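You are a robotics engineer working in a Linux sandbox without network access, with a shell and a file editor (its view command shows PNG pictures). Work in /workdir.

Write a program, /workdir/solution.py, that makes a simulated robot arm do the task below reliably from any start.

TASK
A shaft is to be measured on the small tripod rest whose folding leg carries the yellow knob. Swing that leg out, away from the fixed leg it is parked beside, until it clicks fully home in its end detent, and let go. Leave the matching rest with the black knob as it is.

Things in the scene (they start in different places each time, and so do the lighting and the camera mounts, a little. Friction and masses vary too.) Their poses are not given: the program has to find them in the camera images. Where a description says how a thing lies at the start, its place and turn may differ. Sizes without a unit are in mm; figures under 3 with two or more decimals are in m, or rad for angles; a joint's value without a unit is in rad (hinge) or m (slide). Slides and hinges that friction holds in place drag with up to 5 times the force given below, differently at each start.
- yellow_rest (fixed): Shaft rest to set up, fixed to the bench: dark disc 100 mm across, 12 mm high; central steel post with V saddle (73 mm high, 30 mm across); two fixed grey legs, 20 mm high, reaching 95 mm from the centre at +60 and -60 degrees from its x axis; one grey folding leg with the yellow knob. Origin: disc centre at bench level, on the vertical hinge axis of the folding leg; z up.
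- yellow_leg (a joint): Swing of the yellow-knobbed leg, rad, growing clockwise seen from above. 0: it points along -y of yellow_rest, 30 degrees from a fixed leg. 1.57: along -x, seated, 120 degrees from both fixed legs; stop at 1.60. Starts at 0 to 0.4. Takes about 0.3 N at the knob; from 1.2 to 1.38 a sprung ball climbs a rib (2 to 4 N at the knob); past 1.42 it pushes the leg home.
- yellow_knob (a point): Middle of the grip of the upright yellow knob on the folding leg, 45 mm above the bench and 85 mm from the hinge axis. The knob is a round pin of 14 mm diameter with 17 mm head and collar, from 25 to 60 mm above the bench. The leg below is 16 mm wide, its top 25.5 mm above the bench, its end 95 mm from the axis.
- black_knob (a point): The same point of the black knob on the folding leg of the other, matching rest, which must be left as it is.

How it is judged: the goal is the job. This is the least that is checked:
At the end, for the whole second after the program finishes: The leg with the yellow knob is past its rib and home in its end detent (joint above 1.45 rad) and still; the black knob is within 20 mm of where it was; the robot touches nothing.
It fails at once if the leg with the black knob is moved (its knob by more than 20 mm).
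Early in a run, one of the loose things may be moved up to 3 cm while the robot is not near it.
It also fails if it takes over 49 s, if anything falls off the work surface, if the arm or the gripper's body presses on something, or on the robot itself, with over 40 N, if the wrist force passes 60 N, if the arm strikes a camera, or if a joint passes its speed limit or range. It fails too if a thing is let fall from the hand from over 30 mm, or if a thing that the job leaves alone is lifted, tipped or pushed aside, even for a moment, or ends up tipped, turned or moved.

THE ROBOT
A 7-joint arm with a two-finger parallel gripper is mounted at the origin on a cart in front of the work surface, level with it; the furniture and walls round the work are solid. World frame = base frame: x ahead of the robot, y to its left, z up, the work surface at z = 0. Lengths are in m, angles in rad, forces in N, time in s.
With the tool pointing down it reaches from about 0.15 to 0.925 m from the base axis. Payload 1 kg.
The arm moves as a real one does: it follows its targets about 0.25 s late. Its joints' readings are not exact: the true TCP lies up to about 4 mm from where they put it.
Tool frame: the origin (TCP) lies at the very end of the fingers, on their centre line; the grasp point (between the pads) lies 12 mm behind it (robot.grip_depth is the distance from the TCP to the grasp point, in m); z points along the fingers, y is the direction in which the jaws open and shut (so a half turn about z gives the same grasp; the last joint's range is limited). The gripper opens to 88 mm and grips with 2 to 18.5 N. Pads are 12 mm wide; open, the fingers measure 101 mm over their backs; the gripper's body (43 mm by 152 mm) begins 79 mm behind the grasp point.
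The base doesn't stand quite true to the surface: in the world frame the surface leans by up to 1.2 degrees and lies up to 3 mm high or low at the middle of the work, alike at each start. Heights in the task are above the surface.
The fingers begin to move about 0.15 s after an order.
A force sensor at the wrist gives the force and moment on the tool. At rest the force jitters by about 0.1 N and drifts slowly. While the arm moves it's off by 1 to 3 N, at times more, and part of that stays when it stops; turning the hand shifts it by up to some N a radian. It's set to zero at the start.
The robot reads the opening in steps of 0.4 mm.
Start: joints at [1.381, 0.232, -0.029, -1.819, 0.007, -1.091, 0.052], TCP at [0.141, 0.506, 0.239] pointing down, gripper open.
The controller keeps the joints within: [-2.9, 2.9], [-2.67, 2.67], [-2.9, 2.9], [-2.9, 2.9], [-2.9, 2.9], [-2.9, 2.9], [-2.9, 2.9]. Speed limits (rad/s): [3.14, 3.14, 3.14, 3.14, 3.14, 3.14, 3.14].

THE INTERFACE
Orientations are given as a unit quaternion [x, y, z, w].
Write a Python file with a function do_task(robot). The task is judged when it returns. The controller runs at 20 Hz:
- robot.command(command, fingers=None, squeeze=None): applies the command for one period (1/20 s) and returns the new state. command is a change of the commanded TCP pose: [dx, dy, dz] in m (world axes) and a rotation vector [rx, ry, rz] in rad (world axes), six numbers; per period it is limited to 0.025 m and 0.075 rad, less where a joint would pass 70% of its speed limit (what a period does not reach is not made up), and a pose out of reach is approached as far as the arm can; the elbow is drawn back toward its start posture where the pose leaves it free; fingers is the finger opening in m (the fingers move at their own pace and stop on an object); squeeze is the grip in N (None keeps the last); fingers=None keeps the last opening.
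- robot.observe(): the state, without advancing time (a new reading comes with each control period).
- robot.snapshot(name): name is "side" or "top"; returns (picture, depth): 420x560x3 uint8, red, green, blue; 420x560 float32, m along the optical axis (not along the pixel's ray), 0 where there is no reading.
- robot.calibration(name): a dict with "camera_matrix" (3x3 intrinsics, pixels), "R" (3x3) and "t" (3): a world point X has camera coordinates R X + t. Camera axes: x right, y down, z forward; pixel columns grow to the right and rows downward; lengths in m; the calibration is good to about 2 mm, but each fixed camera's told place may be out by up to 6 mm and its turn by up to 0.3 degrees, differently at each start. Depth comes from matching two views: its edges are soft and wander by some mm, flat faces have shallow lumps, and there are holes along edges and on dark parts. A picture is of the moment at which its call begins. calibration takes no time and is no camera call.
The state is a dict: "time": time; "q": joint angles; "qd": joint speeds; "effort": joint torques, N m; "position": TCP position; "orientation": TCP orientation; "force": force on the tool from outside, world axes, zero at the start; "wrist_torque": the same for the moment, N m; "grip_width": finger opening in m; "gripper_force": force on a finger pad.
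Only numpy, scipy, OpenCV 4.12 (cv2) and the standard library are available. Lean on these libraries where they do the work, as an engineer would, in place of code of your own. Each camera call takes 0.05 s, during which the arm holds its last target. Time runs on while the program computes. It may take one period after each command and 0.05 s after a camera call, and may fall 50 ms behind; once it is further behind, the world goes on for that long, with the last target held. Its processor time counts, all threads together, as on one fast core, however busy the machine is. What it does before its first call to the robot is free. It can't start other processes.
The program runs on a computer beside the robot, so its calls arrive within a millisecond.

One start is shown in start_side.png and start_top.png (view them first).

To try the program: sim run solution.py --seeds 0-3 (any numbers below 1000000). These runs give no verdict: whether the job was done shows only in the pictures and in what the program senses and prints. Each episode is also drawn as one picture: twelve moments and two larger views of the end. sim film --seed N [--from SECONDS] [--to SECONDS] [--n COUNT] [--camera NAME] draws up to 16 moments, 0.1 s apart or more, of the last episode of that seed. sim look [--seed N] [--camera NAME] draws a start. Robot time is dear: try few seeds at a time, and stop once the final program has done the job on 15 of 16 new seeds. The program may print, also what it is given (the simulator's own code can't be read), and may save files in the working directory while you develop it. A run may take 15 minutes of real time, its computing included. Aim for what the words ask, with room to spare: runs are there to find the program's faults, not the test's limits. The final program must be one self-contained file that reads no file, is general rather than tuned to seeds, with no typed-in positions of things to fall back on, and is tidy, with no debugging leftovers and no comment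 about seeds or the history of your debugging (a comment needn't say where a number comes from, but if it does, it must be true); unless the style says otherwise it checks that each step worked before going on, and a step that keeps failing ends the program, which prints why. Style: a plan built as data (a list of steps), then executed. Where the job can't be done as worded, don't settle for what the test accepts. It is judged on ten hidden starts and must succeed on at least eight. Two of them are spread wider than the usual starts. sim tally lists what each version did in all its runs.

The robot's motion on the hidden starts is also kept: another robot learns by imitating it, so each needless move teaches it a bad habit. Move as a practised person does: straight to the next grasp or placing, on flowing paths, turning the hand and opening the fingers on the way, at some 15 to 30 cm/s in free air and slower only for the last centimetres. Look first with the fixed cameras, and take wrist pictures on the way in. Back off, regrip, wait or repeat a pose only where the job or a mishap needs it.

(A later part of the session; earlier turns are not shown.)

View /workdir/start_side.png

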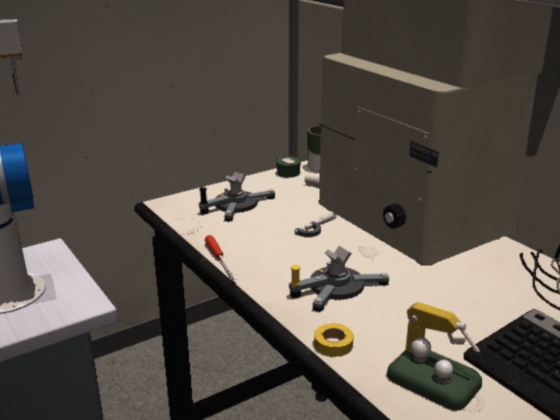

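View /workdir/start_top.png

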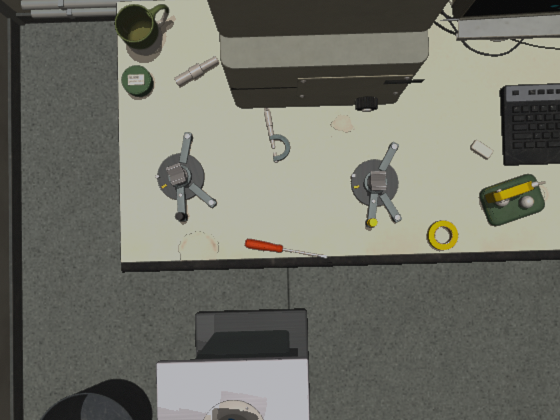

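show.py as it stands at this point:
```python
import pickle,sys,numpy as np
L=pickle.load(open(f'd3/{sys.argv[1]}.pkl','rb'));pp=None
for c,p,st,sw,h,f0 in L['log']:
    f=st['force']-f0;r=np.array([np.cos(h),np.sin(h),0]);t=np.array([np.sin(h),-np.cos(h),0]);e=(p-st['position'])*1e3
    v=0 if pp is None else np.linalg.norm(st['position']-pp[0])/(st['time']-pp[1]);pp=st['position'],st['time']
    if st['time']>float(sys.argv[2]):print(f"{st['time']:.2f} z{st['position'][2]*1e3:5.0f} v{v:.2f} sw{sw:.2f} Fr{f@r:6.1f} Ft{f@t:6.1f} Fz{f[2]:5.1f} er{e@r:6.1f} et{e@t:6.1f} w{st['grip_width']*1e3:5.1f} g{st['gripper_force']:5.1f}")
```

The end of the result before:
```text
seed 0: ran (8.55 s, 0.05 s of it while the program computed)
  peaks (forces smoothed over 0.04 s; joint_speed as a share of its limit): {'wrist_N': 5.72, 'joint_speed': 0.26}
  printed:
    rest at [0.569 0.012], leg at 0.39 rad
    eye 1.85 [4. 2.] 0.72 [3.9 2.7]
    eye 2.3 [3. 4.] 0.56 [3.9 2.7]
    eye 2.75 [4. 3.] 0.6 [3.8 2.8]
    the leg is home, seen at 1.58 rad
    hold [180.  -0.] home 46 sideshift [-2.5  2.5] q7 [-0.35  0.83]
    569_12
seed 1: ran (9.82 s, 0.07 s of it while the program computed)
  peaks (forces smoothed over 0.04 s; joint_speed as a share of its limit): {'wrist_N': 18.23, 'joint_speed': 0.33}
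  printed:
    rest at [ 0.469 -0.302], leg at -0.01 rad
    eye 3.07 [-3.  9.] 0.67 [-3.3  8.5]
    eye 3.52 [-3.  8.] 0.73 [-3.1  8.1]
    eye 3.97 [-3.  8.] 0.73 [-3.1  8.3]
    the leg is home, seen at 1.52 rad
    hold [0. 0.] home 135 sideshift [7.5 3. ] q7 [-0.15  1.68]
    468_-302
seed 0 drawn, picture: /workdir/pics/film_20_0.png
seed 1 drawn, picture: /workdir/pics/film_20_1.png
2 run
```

```bash
cd /workdir; python3 show.py 468_-302 3.4; python3 show.py 569_12 3.3
```

View /workdir/pics/film_20_1.png

```text
3.42 z  151 v0.27 sw-0.01 Fr  -0.6 Ft   0.7 Fz  1.5 er  33.4 et -61.8 w 41.9 g  0.0
3.47 z  150 v0.28 sw-0.01 Fr   0.6 Ft   2.2 Fz  0.4 er  33.3 et -61.2 w 41.9 g  0.0
3.52 z  148 v0.29 sw-0.01 Fr   3.2 Ft   3.7 Fz  0.4 er  32.7 et -60.0 w 41.9 g  0.0
3.62 z  144 v0.28 sw-0.01 Fr   0.8 Ft   0.6 Fz -1.6 er  24.4 et -44.9 w 41.9 g  0.0
3.67 z  142 v0.24 sw-0.01 Fr   1.1 Ft   2.5 Fz -1.2 er  23.1 et -43.2 w 41.9 g  0.0
3.72 z  139 v0.22 sw-0.01 Fr   0.3 Ft   1.7 Fz  0.1 er  21.4 et -40.9 w 41.9 g  0.0
3.77 z  136 v0.21 sw-0.01 Fr  -0.2 Ft   1.7 Fz -0.2 er  19.1 et -37.5 w 41.9 g  0.0
3.82 z  132 v0.21 sw-0.01 Fr   0.0 Ft   1.1 Fz -0.2 er  16.4 et -33.0 w 41.9 g  0.0
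3.87 z  127 v0.20 sw-0.01 Fr   1.1 Ft   2.1 Fz -1.0 er  13.3 et -27.6 w 41.9 g  0.0
3.92 z  121 v0.19 sw-0.01 Fr   1.5 Ft   3.2 Fz -1.5 er  10.2 et -22.2 w 41.9 g  0.0
3.97 z  115 v0.18 sw-0.01 Fr   1.0 Ft   2.5 Fz -2.4 er   7.3 et -17.1 w 41.9 g  0.0
4.07 z  102 v0.16 sw-0.01 Fr   0.0 Ft   2.2 Fz  0.2 er   2.8 et  -9.7 w 41.9 g  0.0
4.12 z   97 v0.13 sw-0.01 Fr   0.5 Ft   1.2 Fz  0.6 er   1.4 et  -7.2 w 41.9 g  0.0
4.17 z   91 v0.11 sw-0.01 Fr   0.8 Ft   2.0 Fz  0.1 er   0.7 et  -5.2 w 41.9 g  0.0
4.22 z   86 v0.11 sw-0.01 Fr   0.8 Ft   1.4 Fz  0.1 er   0.5 et  -3.3 w 41.9 g  0.0
4.27 z   82 v0.10 sw-0.01 Fr   0.2 Ft   0.8 Fz  0.3 er   0.6 et  -1.3 w 41.9 g  0.0
4.32 z   77 v0.10 sw-0.01 Fr   0.3 Ft   0.9 Fz -0.2 er   0.6 et  -0.2 w 41.9 g  0.0
4.37 z   72 v0.10 sw-0.01 Fr   0.3 Ft   0.9 Fz  1.7 er   0.5 et   0.1 w 41.9 g  0.0
4.42 z   68 v0.09 sw-0.01 Fr   0.6 Ft   1.3 Fz  0.5 er   0.5 et   0.1 w 41.9 g  0.0
4.47 z   63 v0.08 sw-0.01 Fr   0.4 Ft   1.8 Fz -0.1 er   0.4 et   0.0 w 41.9 g  0.0
4.52 z   60 v0.08 sw-0.01 Fr   0.0 Ft   1.6 Fz  0.5 er   0.3 et   0.0 w 41.9 g  0.0
4.57 z   56 v0.07 sw-0.01 Fr   0.2 Ft   1.3 Fz  0.4 er   0.2 et   0.0 w 41.9 g  0.0
4.62 z   53 v0.06 sw-0.01 Fr   0.3 Ft   1.6 Fz  0.4 er   0.2 et   0.1 w 41.9 g  0.0
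4.67 z   50 v0.06 sw-0.01 Fr   0.7 Ft   1.1 Fz -0.4 er   0.1 et   0.1 w 41.9 g  0.0
4.72 z   47 v0.05 sw-0.01 Fr   0.6 Ft   1.3 Fz  0.1 er   0.1 et   0.1 w 41.9 g  0.0
4.77 z   45 v0.05 sw-0.01 Fr   0.6 Ft   1.5 Fz  0.2 er   0.1 et   0.1 w 41.9 g  0.0
4.82 z   43 v0.04 sw-0.01 Fr   0.6 Ft   1.9 Fz -0.1 er   0.0 et   0.1 w 41.9 g  0.0
4.87 z   41 v0.03 sw-0.01 Fr   0.4 Ft   1.8 Fz  0.1 er   0.0 et   0.0 w 41.9 g  0.0
4.92 z   40 v0.03 sw-0.01 Fr   0.7 Ft   2.0 Fz -0.1 er   0.0 et   0.0 w 41.9 g  0.0
4.97 z   39 v0.02 sw-0.01 Fr   0.4 Ft  -0.5 Fz  0.3 er  -0.0 et   0.0 w 41.9 g  0.0
5.02 z   38 v0.02 sw-0.01 Fr   0.3 Ft  -0.3 Fz  0.6 er  -0.1 et  -0.0 w 41.9 g  0.0
5.07 z   37 v0.02 sw-0.01 Fr   0.2 Ft  -0.1 Fz  0.3 er  -0.1 et  -0.2 w 41.9 g  0.0
5.12 z   37 v0.01 sw-0.01 Fr  -0.1 Ft  -0.2 Fz  0.3 er  -0.1 et  -0.3 w 38.0 g  0.0
5.17 z   37 v0.00 sw-0.01 Fr  -0.1 Ft  -0.1 Fz  0.3 er  -0.1 et  -0.3 w 30.3 g  0.0
5.22 z   37 v0.00 sw-0.01 Fr  -0.2 Ft  -0.1 Fz  0.3 er  -0.1 et  -0.2 w 21.8 g  0.0
5.27 z   37 v0.03 sw-0.01 Fr   1.3 Ft  -0.9 Fz -1.3 er  -1.5 et  -0.2 w 15.8 g 14.0
5.32 z   37 v0.00 sw-0.01 Fr   1.7 Ft  -0.6 Fz -1.6 er  -1.5 et   1.4 w 15.8 g 14.0
5.37 z   37 v0.00 sw-0.00 Fr   2.2 Ft  -0.9 Fz -2.1 er  -1.6 et   4.5 w 15.8 g 14.0
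5.42 z   37 v0.01 sw-0.00 Fr   2.5 Ft  -1.0 Fz -2.9 er  -1.9 et   8.3 w 15.8 g 14.0
5.47 z   37 v0.02 sw0.00 Fr   2.6 Ft  -0.8 Fz -2.6 er  -2.2 et  11.4 w 15.8 g 14.0
5.52 z   37 v0.03 sw0.01 Fr   2.8 Ft  -0.6 Fz -1.0 er  -2.5 et  13.9 w 15.8 g 14.0
5.57 z   37 v0.05 sw0.03 Fr   1.2 Ft  -1.7 Fz -0.9 er  -2.8 et  15.8 w 15.8 g 14.0
5.62 z   37 v0.06 sw0.06 Fr   2.2 Ft   0.1 Fz -1.7 er  -3.1 et  17.0 w 15.8 g 14.0
5.67 z   37 v0.07 sw0.09 Fr   2.4 Ft  -1.5 Fz -1.9 er  -3.2 et  17.9 w 15.8 g 14.0
5.72 z   37 v0.07 sw0.13 Fr   2.8 Ft  -0.2 Fz -2.9 er  -3.1 et  18.5 w 15.8 g 14.0
5.77 z   37 v0.08 sw0.17 Fr   1.5 Ft  -0.3 Fz -2.0 er  -3.0 et  18.9 w 15.8 g 14.0
5.82 z   37 v0.08 sw0.22 Fr   2.3 Ft  -0.2 Fz -2.4 er  -2.9 et  19.2 w 15.8 g 14.0
5.87 z   37 v0.08 sw0.26 Fr   1.1 Ft  -1.0 Fz -1.6 er  -2.7 et  19.4 w 15.8 g 14.0
5.92 z   37 v0.08 sw0.31 Fr   1.6 Ft   0.3 Fz -2.6 er  -2.5 et  19.5 w 15.8 g 14.0
5.97 z   37 v0.08 sw0.36 Fr   2.3 Ft  -0.7 Fz -2.6 er  -2.3 et  19.5 w 15.8 g 14.0
6.02 z   37 v0.08 sw0.41 Fr   0.5 Ft   0.1 Fz -1.9 er  -2.0 et  19.5 w 15.8 g 14.0
6.07 z   37 v0.08 sw0.45 Fr   0.0 Ft  -2.1 Fz -0.5 er  -1.8 et  19.5 w 15.8 g 14.0
6.12 z   37 v0.08 sw0.50 Fr  -0.7 Ft   0.0 Fz -2.2 er  -1.5 et  19.4 w 15.8 g 14.0
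6.17 z   37 v0.08 sw0.55 Fr  -1.0 Ft  -1.1 Fz -2.5 er  -1.3 et  19.3 w 15.8 g 14.0
6.22 z   38 v0.08 sw0.60 Fr  -0.8 Ft   0.4 Fz -1.2 er  -1.1 et  19.2 w 15.8 g 14.0
6.27 z   38 v0.08 sw0.65 Fr  -1.2 Ft  -0.7 Fz -1.9 er  -0.8 et  19.1 w 15.8 g 14.0
6.32 z   38 v0.08 sw0.71 Fr  -1.0 Ft  -0.7 Fz -4.2 er  -0.6 et  19.0 w 15.8 g 14.0
6.37 z   38 v0.08 sw0.76 Fr  -1.2 Ft  -0.2 Fz -4.7 er  -0.3 et  18.9 w 15.8 g 14.0
6.42 z   38 v0.08 sw0.81 Fr  -2.4 Ft  -0.0 Fz -3.3 er  -0.1 et  18.8 w 15.8 g 14.0
6.47 z   38 v0.08 sw0.86 Fr  -2.7 Ft  -0.8 Fz -5.2 er   0.1 et  18.6 w 15.8 g 14.0
6.52 z   38 v0.08 sw0.91 Fr  -3.1 Ft  -1.2 Fz -5.0 er   0.2 et  18.5 w 15.8 g 14.0
6.57 z   38 v0.08 sw0.96 Fr  -2.6 Ft  -0.1 Fz -5.2 er   0.3 et  18.4 w 15.8 g 14.0
6.62 z   38 v0.08 sw1.01 Fr  -3.6 Ft   0.0 Fz -7.8 er   0.5 et  18.1 w 15.8 g 14.0
6.67 z   38 v0.09 sw1.06 Fr  -4.5 Ft  -1.6 Fz -8.8 er   0.7 et  17.4 w 15.8 g 14.0
6.72 z   38 v0.09 sw1.11 Fr  -5.3 Ft  -3.1 Fz-11.6 er   0.9 et  16.3 w 15.8 g 14.0
6.77 z   38 v0.08 sw1.17 Fr  -6.5 Ft  -1.2 Fz-13.0 er   1.2 et  15.1 w 15.8 g 14.0
6.82 z   38 v0.06 sw1.22 Fr  -6.9 Ft  -3.5 Fz-17.5 er   1.3 et  14.6 w 15.8 g 14.0
6.87 z   39 v0.05 sw1.26 Fr  -8.0 Ft   0.3 Fz-15.0 er   1.2 et  14.6 w 15.8 g 14.0
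6.92 z   39 v0.07 sw1.29 Fr  -6.2 Ft  -0.4 Fz-13.4 er   1.0 et  13.0 w 15.8 g 14.0
6.97 z   39 v0.07 sw1.33 Fr  -6.6 Ft   0.4 Fz-12.0 er   1.1 et  11.3 w 15.8 g 14.0
7.02 z   39 v0.07 sw1.38 Fr  -7.9 Ft   0.2 Fz-13.3 er   1.2 et   9.7 w 15.8 g 14.0
7.07 z   39 v0.06 sw1.42 Fr  -8.8 Ft   0.8 Fz-13.1 er   1.1 et   8.4 w 15.8 g 14.0
7.12 z   39 v0.05 sw1.45 Fr  -6.2 Ft   2.2 Fz-12.2 er   0.9 et   7.3 w 15.8 g 14.0
7.17 z   39 v0.05 sw1.48 Fr  -6.5 Ft   2.4 Fz-13.3 er   1.2 et   4.9 w 15.8 g 14.0
7.22 z   39 v0.04 sw1.48 Fr  -7.9 Ft   2.8 Fz-14.7 er   1.3 et   3.1 w 15.8 g 14.0
7.27 z   39 v0.02 sw1.48 Fr  -8.6 Ft   1.4 Fz-15.0 er   1.4 et   2.3 w 15.8 g 14.0
7.32 z   39 v0.01 sw1.48 Fr  -7.1 Ft   0.9 Fz-10.4 er   1.5 et   1.6 w 15.8 g 14.0
7.37 z   39 v0.02 sw1.48 Fr  -6.0 Ft   0.9 Fz -7.9 er   1.5 et   0.8 w 15.8 g 14.0
7.42 z   39 v0.01 sw1.48 Fr  -6.8 Ft   1.2 Fz -9.7 er   1.6 et   0.0 w 15.8 g 14.0
7.47 z   39 v0.01 sw1.48 Fr  -6.1 Ft   1.1 Fz -9.7 er   1.7 et  -0.6 w 15.8 g 14.0
7.52 z   39 v0.01 sw1.48 Fr  -5.3 Ft   1.0 Fz -9.3 er   1.7 et  -1.0 w 15.8 g 14.0
7.57 z   39 v0.02 sw1.48 Fr   0.7 Ft   1.2 Fz  0.2 er   0.8 et  -1.1 w 19.7 g  0.0
7.62 z   39 v0.02 sw1.48 Fr   0.1 Ft   1.3 Fz -0.3 er   0.1 et  -0.8 w 27.5 g  0.0
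7.67 z   39 v0.01 sw1.48 Fr  -0.5 Ft   1.2 Fz  0.1 er  -0.2 et  -0.5 w 35.9 g  0.0
7.72 z   40 v0.00 sw1.48 Fr  -0.3 Ft   1.7 Fz  0.3 er  -0.2 et  -0.4 w 39.8 g  0.0
7.77 z   40 v0.00 sw1.48 Fr  -0.4 Ft   1.5 Fz  0.3 er  -0.1 et  -0.4 w 41.2 g  0.0
7.82 z   40 v0.01 sw1.48 Fr   0.2 Ft   1.5 Fz  0.6 er  -0.2 et  -0.3 w 41.9 g  0.0
7.87 z   41 v0.02 sw1.48 Fr   0.1 Ft   1.5 Fz -0.2 er   0.0 et  -0.2 w 41.9 g  0.0
7.92 z   43 v0.04 sw1.48 Fr   0.0 Ft   0.9 Fz  0.4 er  -0.1 et  -0.2 w 41.9 g  0.0
7.97 z   46 v0.06 sw1.48 Fr  -0.3 Ft   2.3 Fz  0.1 er  -0.6 et  -0.0 w 41.9 g  0.0
8.02 z   50 v0.08 sw1.48 Fr   0.9 Ft   2.0 Fz  0.6 er  -1.4 et   0.2 w 41.9 g  0.0
8.07 z   55 v0.11 sw1.48 Fr   2.0 Ft   2.1 Fz -0.4 er  -1.6 et   0.3 w 41.9 g  0.0
8.12 z   61 v0.13 sw1.48 Fr  -0.0 Ft   2.3 Fz  0.1 er  -1.1 et   0.4 w 41.9 g  0.0
8.17 z   68 v0.14 sw1.48 Fr  -0.8 Ft   1.4 Fz -0.2 er  -0.5 et   0.6 w 41.9 g  0.0
8.22 z   75 v0.14 sw1.48 Fr   0.2 Ft   2.4 Fz -1.1 er   0.0 et   0.7 w 41.9 g  0.0
8.27 z   82 v0.14 sw1.48 Fr   0.3 Ft   1.3 Fz  0.2 er   0.3 et   0.6 w 41.9 g  0.0
8.32 z   89 v0.13 sw1.48 Fr   0.4 Ft   1.0 Fz  0.2 er   0.5 et   0.5 w 41.9 g  0.0
8.37 z   95 v0.12 sw1.48 Fr   0.4 Ft   1.4 Fz  0.8 er   0.6 et   0.2 w 41.9 g  0.0
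8.42 z  100 v0.10 sw1.48 Fr  -0.3 Ft   1.8 Fz  1.3 er   0.7 et  -0.3 w 41.9 g  0.0
8.47 z  103 v0.07 sw1.48 Fr  -0.3 Ft   1.8 Fz -0.3 er   0.6 et  -0.8 w 41.9 g  0.0
3.35 z   63 v0.07 sw0.39 Fr  -1.8 Ft   0.1 Fz  0.2 er  -0.3 et  -0.2 w 41.9 g  0.0
3.40 z   59 v0.06 sw0.39 Fr  -1.4 Ft   0.2 Fz  0.4 er  -0.2 et  -0.2 w 41.9 g  0.0
3.45 z   57 v0.06 sw0.39 Fr  -1.0 Ft   0.4 Fz  0.6 er  -0.1 et  -0.2 w 41.9 g  0.0
3.50 z   54 v0.05 sw0.39 Fr  -1.0 Ft   1.2 Fz -0.5 er  -0.1 et  -0.2 w 41.9 g  0.0
3.55 z   52 v0.05 sw0.39 Fr  -1.7 Ft   0.8 Fz -0.5 er  -0.0 et  -0.1 w 41.9 g  0.0
3.60 z   49 v0.04 sw0.39 Fr  -0.9 Ft   0.4 Fz -0.7 er  -0.0 et  -0.1 w 41.9 g  0.0
3.65 z   48 v0.03 sw0.39 Fr  -1.1 Ft   0.4 Fz -0.4 er   0.0 et  -0.0 w 41.9 g  0.0
3.70 z   46 v0.03 sw0.39 Fr  -1.3 Ft   0.6 Fz  0.1 er   0.0 et  -0.0 w 41.9 g  0.0
3.75 z   46 v0.02 sw0.39 Fr   0.2 Ft   0.2 Fz -0.3 er   0.1 et  -0.0 w 41.9 g  0.0
3.80 z   45 v0.01 sw0.39 Fr  -0.0 Ft   0.2 Fz  0.0 er   0.1 et  -0.1 w 41.9 g  0.0
3.85 z   45 v0.01 sw0.39 Fr  -0.0 Ft   0.3 Fz  0.0 er   0.1 et  -0.1 w 41.9 g  0.0
3.90 z   44 v0.01 sw0.39 Fr  -0.1 Ft   0.1 Fz -0.3 er   0.1 et  -0.1 w 38.0 g  0.0
3.95 z   44 v0.01 sw0.39 Fr   0.3 Ft   0.2 Fz -0.2 er   0.1 et  -0.0 w 30.3 g  0.0
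4.00 z   43 v0.01 sw0.39 Fr   0.5 Ft  -0.1 Fz -0.1 er   0.1 et   0.1 w 21.8 g  0.0
4.05 z   43 v0.00 sw0.39 Fr   0.4 Ft   0.0 Fz  2.3 er   0.1 et   0.1 w 15.8 g 14.0
4.10 z   43 v0.00 sw0.39 Fr   0.5 Ft  -0.5 Fz  1.9 er   0.1 et   1.7 w 15.8 g 14.0
4.15 z   43 v0.00 sw0.38 Fr   0.4 Ft  -0.6 Fz  1.7 er  -0.1 et   4.7 w 15.8 g 14.0
4.20 z   43 v0.00 sw0.38 Fr   0.0 Ft  -0.2 Fz  2.8 er  -0.4 et   8.7 w 15.8 g 14.0
4.25 z   43 v0.01 sw0.39 Fr  -0.3 Ft  -0.1 Fz -1.1 er  -0.9 et  12.4 w 15.8 g 14.0
4.30 z   43 v0.03 sw0.39 Fr  -1.2 Ft  -0.1 Fz -0.6 er  -1.7 et  15.3 w 15.8 g 14.0
4.35 z   43 v0.05 sw0.41 Fr  -1.1 Ft  -0.1 Fz -2.2 er  -2.4 et  17.0 w 15.8 g 14.0
4.40 z   43 v0.06 sw0.43 Fr   0.7 Ft  -0.6 Fz -1.0 er  -2.9 et  18.2 w 15.8 g 14.0
4.45 z   43 v0.07 sw0.47 Fr   0.8 Ft   0.6 Fz -1.5 er  -3.3 et  19.0 w 15.8 g 14.0
4.50 z   43 v0.07 sw0.51 Fr   0.7 Ft  -0.1 Fz -1.0 er  -3.7 et  19.6 w 15.8 g 14.0
4.55 z   43 v0.08 sw0.55 Fr   1.6 Ft   1.0 Fz -1.0 er  -4.0 et  20.0 w 15.8 g 14.0
4.60 z   43 v0.08 sw0.59 Fr   1.3 Ft   0.4 Fz  0.1 er  -4.2 et  20.2 w 15.8 g 14.0
4.65 z   43 v0.08 sw0.64 Fr   0.8 Ft   0.3 Fz -0.1 er  -4.4 et  20.4 w 15.8 g 14.0
4.70 z   43 v0.08 sw0.69 Fr  -0.2 Ft  -1.0 Fz  0.7 er  -4.6 et  20.6 w 15.8 g 14.0
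4.75 z   43 v0.08 sw0.73 Fr   0.0 Ft  -1.1 Fz  1.3 er  -4.8 et  20.7 w 15.8 g 14.0
4.80 z   43 v0.08 sw0.78 Fr   0.5 Ft  -0.9 Fz -0.2 er  -5.0 et  20.8 w 15.8 g 14.0
4.85 z   43 v0.08 sw0.83 Fr   0.3 Ft  -0.2 Fz -0.0 er  -5.2 et  20.9 w 15.8 g 14.0
4.90 z   43 v0.08 sw0.88 Fr   0.4 Ft   0.3 Fz  1.1 er  -5.3 et  20.9 w 15.8 g 14.0
4.95 z   43 v0.08 sw0.93 Fr   1.5 Ft   0.1 Fz  0.6 er  -5.5 et  21.0 w 15.8 g 14.0
5.00 z   43 v0.08 sw0.97 Fr   0.7 Ft   0.8 Fz  0.6 er  -5.6 et  21.0 w 15.8 g 14.0
5.05 z   43 v0.08 sw1.02 Fr   0.9 Ft  -0.2 Fz -0.0 er  -5.7 et  20.7 w 15.8 g 14.0
5.10 z   43 v0.08 sw1.07 Fr   1.3 Ft  -1.6 Fz -1.0 er  -5.6 et  20.1 w 15.8 g 14.0
5.15 z   43 v0.08 sw1.12 Fr  -0.4 Ft  -1.9 Fz -1.1 er  -5.4 et  19.3 w 15.8 g 14.0
5.20 z   43 v0.08 sw1.16 Fr  -0.7 Ft   0.6 Fz -0.4 er  -5.2 et  18.5 w 15.8 g 14.0
5.25 z   43 v0.06 sw1.21 Fr  -1.3 Ft  -2.0 Fz  4.0 er  -5.1 et  18.3 w 15.8 g 14.0
5.30 z   43 v0.06 sw1.24 Fr  -1.3 Ft  -0.7 Fz  2.4 er  -5.0 et  18.0 w 15.8 g 14.0
5.35 z   43 v0.08 sw1.27 Fr   0.5 Ft  -0.3 Fz  1.4 er  -4.9 et  16.2 w 15.8 g 14.0
5.40 z   43 v0.07 sw1.32 Fr   0.8 Ft  -1.3 Fz -0.7 er  -4.6 et  14.9 w 15.8 g 14.0
5.45 z   43 v0.06 sw1.35 Fr   0.2 Ft  -0.3 Fz  0.6 er  -4.3 et  13.7 w 15.8 g 14.0
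5.50 z   43 v0.06 sw1.39 Fr  -0.8 Ft   0.4 Fz  0.2 er  -4.1 et  12.5 w 15.8 g 14.0
5.55 z   43 v0.05 sw1.42 Fr   0.6 Ft   0.7 Fz  0.9 er  -3.7 et  10.2 w 15.8 g 14.0
5.60 z   43 v0.05 sw1.42 Fr   0.9 Ft   1.0 Fz -0.6 er  -3.6 et   7.9 w 15.8 g 14.0
5.65 z   43 v0.04 sw1.42 Fr   2.3 Ft   1.2 Fz -2.5 er  -3.5 et   5.7 w 15.8 g 14.0
5.70 z   43 v0.03 sw1.42 Fr   2.6 Ft   1.0 Fz -1.9 er  -3.4 et   4.4 w 15.8 g 14.0
5.75 z   43 v0.01 sw1.42 Fr   2.7 Ft   0.8 Fz -1.2 er  -3.3 et   3.8 w 15.8 g 14.0
5.80 z   42 v0.01 sw1.42 Fr   3.1 Ft   0.4 Fz  0.8 er  -3.3 et   3.1 w 15.8 g 14.0
5.85 z   42 v0.02 sw1.42 Fr   3.2 Ft   0.3 Fz  1.2 er  -3.2 et   2.2 w 15.8 g 14.0
5.90 z   42 v0.01 sw1.42 Fr   3.6 Ft   0.4 Fz  1.2 er  -3.1 et   1.7 w 15.8 g 14.0
5.95 z   42 v0.01 sw1.42 Fr   3.6 Ft   0.3 Fz  0.0 er  -3.1 et   1.5 w 15.8 g 14.0
6.00 z   42 v0.01 sw1.42 Fr   3.8 Ft  -0.1 Fz -0.2 er  -3.0 et   1.2 w 15.8 g 14.0
6.05 z   42 v0.01 sw1.42 Fr   3.9 Ft  -0.2 Fz -0.6 er  -3.0 et   1.0 w 15.8 g 14.0
6.10 z   42 v0.00 sw1.42 Fr   4.2 Ft  -0.3 Fz -0.7 er  -3.0 et   0.9 w 15.8 g 14.0
6.15 z   42 v0.00 sw1.42 Fr   4.0 Ft  -0.2 Fz -0.8 er  -3.0 et   0.9 w 15.8 g 14.0
6.20 z   42 v0.00 sw1.42 Fr   4.0 Ft  -0.2 Fz -0.8 er  -3.0 et   0.8 w 15.8 g 14.0
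6.25 z   42 v0.00 sw1.42 Fr   3.9 Ft  -0.2 Fz -0.8 er  -2.9 et   0.8 w 15.8 g 14.0
6.30 z   42 v0.03 sw1.42 Fr  -1.9 Ft   0.3 Fz  0.1 er  -1.4 et   0.4 w 19.7 g  0.1
6.35 z   42 v0.06 sw1.42 Fr  -1.9 Ft   0.8 Fz  0.4 er   1.5 et  -0.5 w 27.5 g  0.0
6.40 z   42 v0.04 sw1.42 Fr  -1.7 Ft   0.9 Fz -0.4 er   3.3 et  -1.1 w 35.9 g  0.0
6.45 z   42 v0.01 sw1.42 Fr  -1.4 Ft   0.8 Fz -0.1 er   3.5 et  -1.4 w 39.8 g  0.0
6.50 z   42 v0.01 sw1.42 Fr  -1.8 Ft   0.6 Fz -0.3 er   3.0 et  -1.3 w 41.2 g  0.0
6.55 z   43 v0.02 sw1.42 Fr  -2.1 Ft   0.7 Fz -0.4 er   2.3 et  -1.1 w 41.9 g  0.0
6.60 z   44 v0.02 sw1.42 Fr  -1.8 Ft   0.9 Fz -0.5 er   1.7 et  -1.0 w 41.9 g  0.0
6.65 z   46 v0.04 sw1.42 Fr  -1.3 Ft   1.5 Fz -0.5 er   1.4 et  -0.6 w 41.9 g  0.0
6.70 z   49 v0.06 sw1.42 Fr  -0.8 Ft   2.0 Fz  0.2 er   1.5 et  -0.0 w 41.9 g  0.0
6.75 z   52 v0.08 sw1.42 Fr  -1.8 Ft   1.1 Fz -0.4 er   1.8 et   0.6 w 41.9 g  0.0
6.80 z   58 v0.11 sw1.42 Fr  -2.1 Ft   0.9 Fz -0.8 er   1.7 et   0.8 w 41.9 g  0.0
6.85 z   64 v0.13 sw1.42 Fr  -1.0 Ft   2.0 Fz  0.8 er   1.2 et   0.6 w 41.9 g  0.0
6.90 z   72 v0.14 sw1.42 Fr  -1.8 Ft   0.5 Fz  1.3 er   0.7 et   0.2 w 41.9 g  0.0
6.95 z   79 v0.14 sw1.42 Fr  -1.6 Ft   0.7 Fz  0.4 er   0.2 et  -0.0 w 41.9 g  0.0
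7.00 z   86 v0.14 sw1.42 Fr  -1.4 Ft   0.9 Fz  0.3 er  -0.1 et  -0.2 w 41.9 g  0.0
7.05 z   92 v0.13 sw1.42 Fr  -2.0 Ft   1.3 Fz  0.6 er  -0.2 et  -0.3 w 41.9 g  0.0
7.10 z   98 v0.12 sw1.42 Fr  -1.0 Ft   1.0 Fz  0.8 er  -0.4 et  -0.3 w 41.9 g  0.0
7.15 z  103 v0.10 sw1.42 Fr  -0.5 Ft   0.9 Fz  1.2 er  -0.5 et  -0.5 w 41.9 g  0.0
7.20 z  107 v0.07 sw1.42 Fr  -1.6 Ft   0.7 Fz  0.2 er  -0.5 et  -0.5 w 41.9 g  0.0
```

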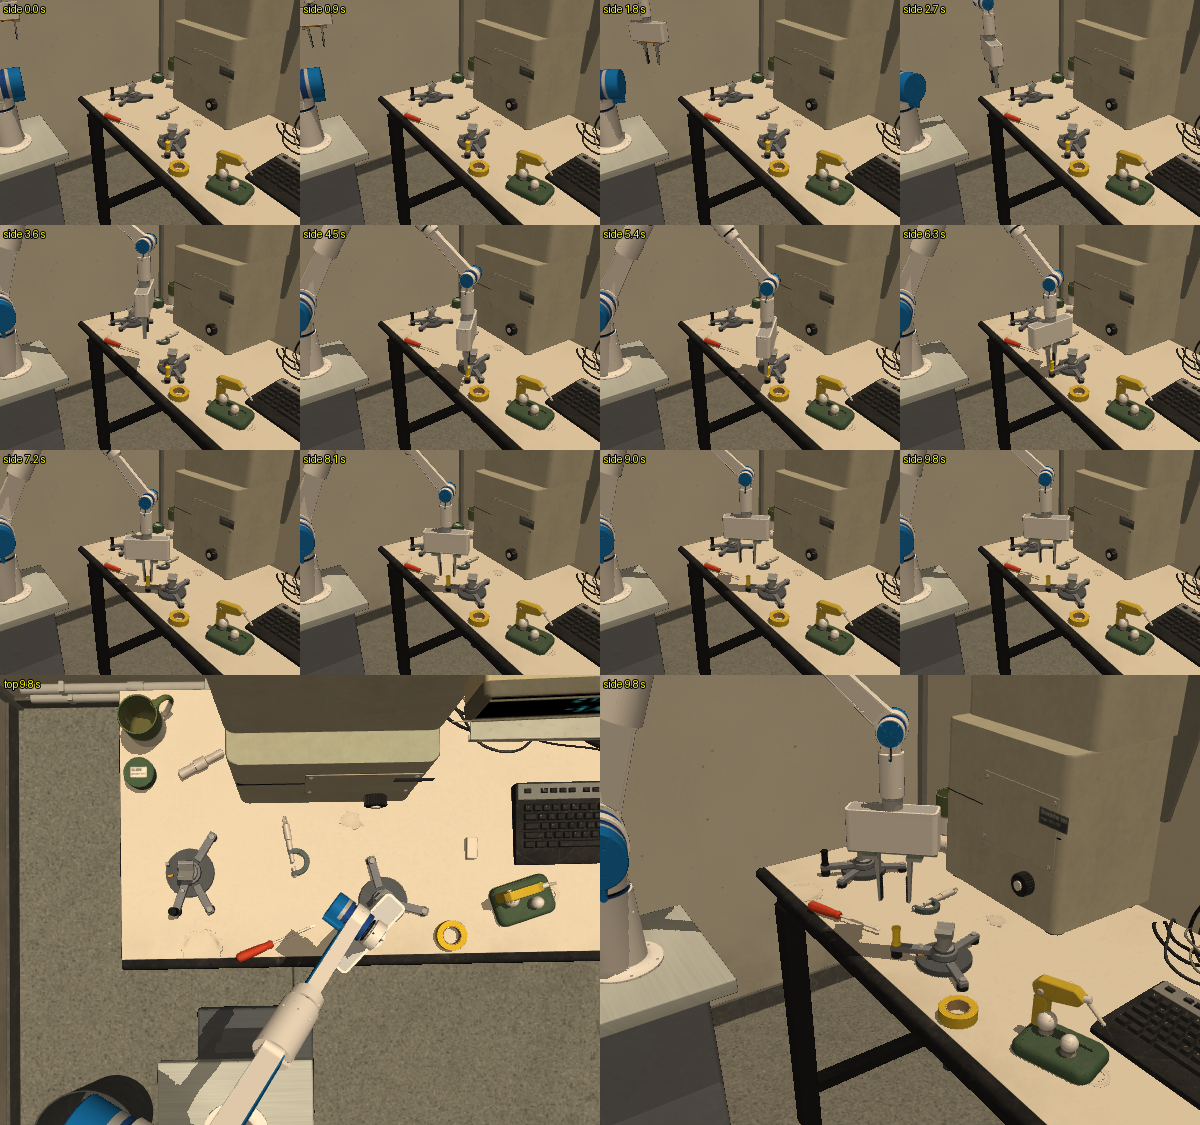

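```bash
cd /workdir; cat > show2.py <<'E'
import pickle,sys,numpy as np
for n in sys.argv[1:]:
  L=pickle.load(open(f'd3/{n}.pkl','rb'));H=L['rest'][0]
  G=[x for x in L['log'] if x[2]['gripper_force']>5]
  for c,p,st,sw,h,f0 in G[::3]:
    f=st['force']-f0;r=np.array([np.cos(h),np.sin(h),0])
    print(f"{st['time']:.2f} sw{sw:.2f} cmd",(p*1e3).round(1),'meas',(st['position']*1e3).round(1),'F',f.round(1),'M',st['wrist_torque'].round(2))
  P=np.array([x[2]['position'][:2] for x in G]);s=np.linalg.lstsq(np.c_[2*P,np.ones(len(P))],(P**2).sum(1),rcond=None)[0]
  print('circle',(s[:2]-H)*1e3,np.sqrt(s[2]+s[:2]@s[:2]))
E
python3 show2.py 468_-302 569_12; sim film --seed 1 --from 5 --to 7.5 --n 6
```

```text
5.27 sw-0.01 cmd [ 412.4 -371.2   36.8] meas [ 411.2 -372.2   36.6] F [-0.3 -1.5 -1.3] M [-0.25  0.13 -0.01]
5.42 sw-0.00 cmd [ 406.3 -364.6   37. ] meas [ 410.9 -371.8   36.6] F [-1.1 -2.5 -2.9] M [-0.35  0.23  0.  ]
5.57 sw0.03 cmd [ 399.  -354.6   37.2] meas [ 407.7 -368.    36.7] F [ 0.3 -2.1 -0.9] M [-0.41  0.33  0.02]
5.72 sw0.13 cmd [ 393.3 -343.5   37.5] meas [ 402.1 -360.    36.8] F [-2.1 -1.8 -2.9] M [-0.31  0.26 -0.  ]
5.87 sw0.26 cmd [ 389.2 -331.6   37.7] meas [ 396.6 -349.8   37. ] F [-0.5 -1.5 -1.6] M [-0.26  0.21 -0.02]
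6.02 sw0.41 cmd [ 387.  -319.3   38. ] meas [ 392.4 -338.2   37.2] F [-0.5 -0.1 -1.9] M [-0.21  0.11 -0.03]
6.17 sw0.55 cmd [ 386.7 -306.8   38.2] meas [ 389.9 -326.    37.5] F [ 1.2 -0.9 -2.5] M [-0.2  -0.01 -0.04]
6.32 sw0.71 cmd [ 388.2 -294.4   38.4] meas [ 389.2 -313.4   37.7] F [ 1.  -0.6 -4.2] M [-0.18 -0.13 -0.05]
6.47 sw0.86 cmd [ 391.6 -282.4   38.6] meas [ 390.4 -301.    37.9] F [ 2.6 -1.  -5.2] M [-0.24 -0.31 -0.04]
6.62 sw1.01 cmd [ 396.9 -271.1   38.8] meas [ 393.4 -288.8   38.1] F [ 3.6 -0.8 -7.8] M [-0.34 -0.48 -0.05]
6.77 sw1.17 cmd [ 402.8 -262.5   38.9] meas [ 398.2 -277.    38.4] F [  5.6  -3.5 -13. ] M [-0.6  -0.78 -0.08]
6.92 sw1.29 cmd [ 408.3 -257.    39. ] meas [ 402.9 -268.9   38.5] F [  5.3  -3.4 -13.4] M [-0.81 -0.9   0.05]
7.07 sw1.42 cmd [ 412.9 -253.3   39.1] meas [ 408.8 -260.7   38.6] F [  7.5  -4.5 -13.1] M [-0.74 -0.96 -0.03]
7.22 sw1.48 cmd [ 414.3 -252.4   39.1] meas [ 413.4 -255.7   38.7] F [  7.9  -2.9 -14.7] M [-0.6  -1.05 -0.01]
7.37 sw1.48 cmd [ 414.3 -252.4   39.1] meas [ 415.  -254.    38.5] F [ 5.2 -3.2 -7.9] M [-0.59 -0.76  0.07]
7.52 sw1.48 cmd [ 414.3 -252.4   39.1] meas [ 416.3 -252.7   38.6] F [ 4.7 -2.6 -9.3] M [-0.54 -0.6   0.05]
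circle [  5.42527723 -12.70662463] 0.08513526746625526
4.05 sw0.39 cmd [530.7  86.9  43.2] meas [530.6  86.8  43.1] F [-0.2  0.4  2.3] M [-0.01 -0.   -0.01]
4.20 sw0.38 cmd [538.8  90.1  43.2] meas [530.7  86.9  43.1] F [-0.1 -0.1  2.8] M [-0.01  0.04  0.03]
4.35 sw0.41 cmd [551.   93.1  43.2] meas [534.5  88.7  43.2] F [ 0.3 -1.1 -2.2] M [-0.13 -0.06  0.07]
4.50 sw0.51 cmd [563.5  94.3  43.1] meas [543.7  92.   43.2] F [-0.3  0.6 -1. ] M [0.06 0.05 0.06]
4.65 sw0.64 cmd [576.   93.6  43. ] meas [555.1  94.6  43.2] F [ 0.2  0.8 -0.1] M [0.15 0.09 0.04]
4.80 sw0.78 cmd [588.3  91.1  42.9] meas [567.4  95.6  43.1] F [-1.   0.5 -0.2] M [0.21 0.06 0.02]
4.95 sw0.93 cmd [600.1  86.8  42.8] meas [579.9  94.8  43. ] F [0.3 1.5 0.6] M [0.27 0.04 0.02]
5.10 sw1.07 cmd [610.   81.6  42.6] meas [592.1  92.2  42.9] F [-1.2  1.7 -1. ] M [ 0.31 -0.01  0.02]
5.25 sw1.21 cmd [616.9  76.8  42.5] meas [602.   88.6  42.8] F [-2.4 -0.4  4. ] M [0.3  0.39 0.07]
5.40 sw1.32 cmd [621.8  72.8  42.4] meas [611.   84.1  42.7] F [-0.8  1.3 -0.7] M [0.17 0.   0.03]
5.55 sw1.42 cmd [624.2  70.6  42.3] meas [618.   79.5  42.6] F [0.9 0.  0.9] M [ 0.1  -0.17 -0.01]
5.70 sw1.42 cmd [624.2  70.6  42.3] meas [622.5  75.9  42.6] F [ 2.3  1.6 -1.9] M [ 0.47 -0.38 -0.06]
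5.85 sw1.42 cmd [624.2  70.6  42.3] meas [624.2  74.4  42.4] F [2.1 2.5 1.2] M [ 0.61 -0.33 -0.07]
6.00 sw1.42 cmd [624.2  70.6  42.3] meas [624.9  73.7  42.4] F [ 2.1  3.1 -0.2] M [ 0.66 -0.31 -0.09]
6.15 sw1.42 cmd [624.2  70.6  42.3] meas [625.2  73.5  42.4] F [ 2.1  3.4 -0.8] M [ 0.72 -0.38 -0.09]
circle [-0.84851816 -0.82054816] 0.08441124413241845
picture: /workdir/pics/part_0_1.png
```

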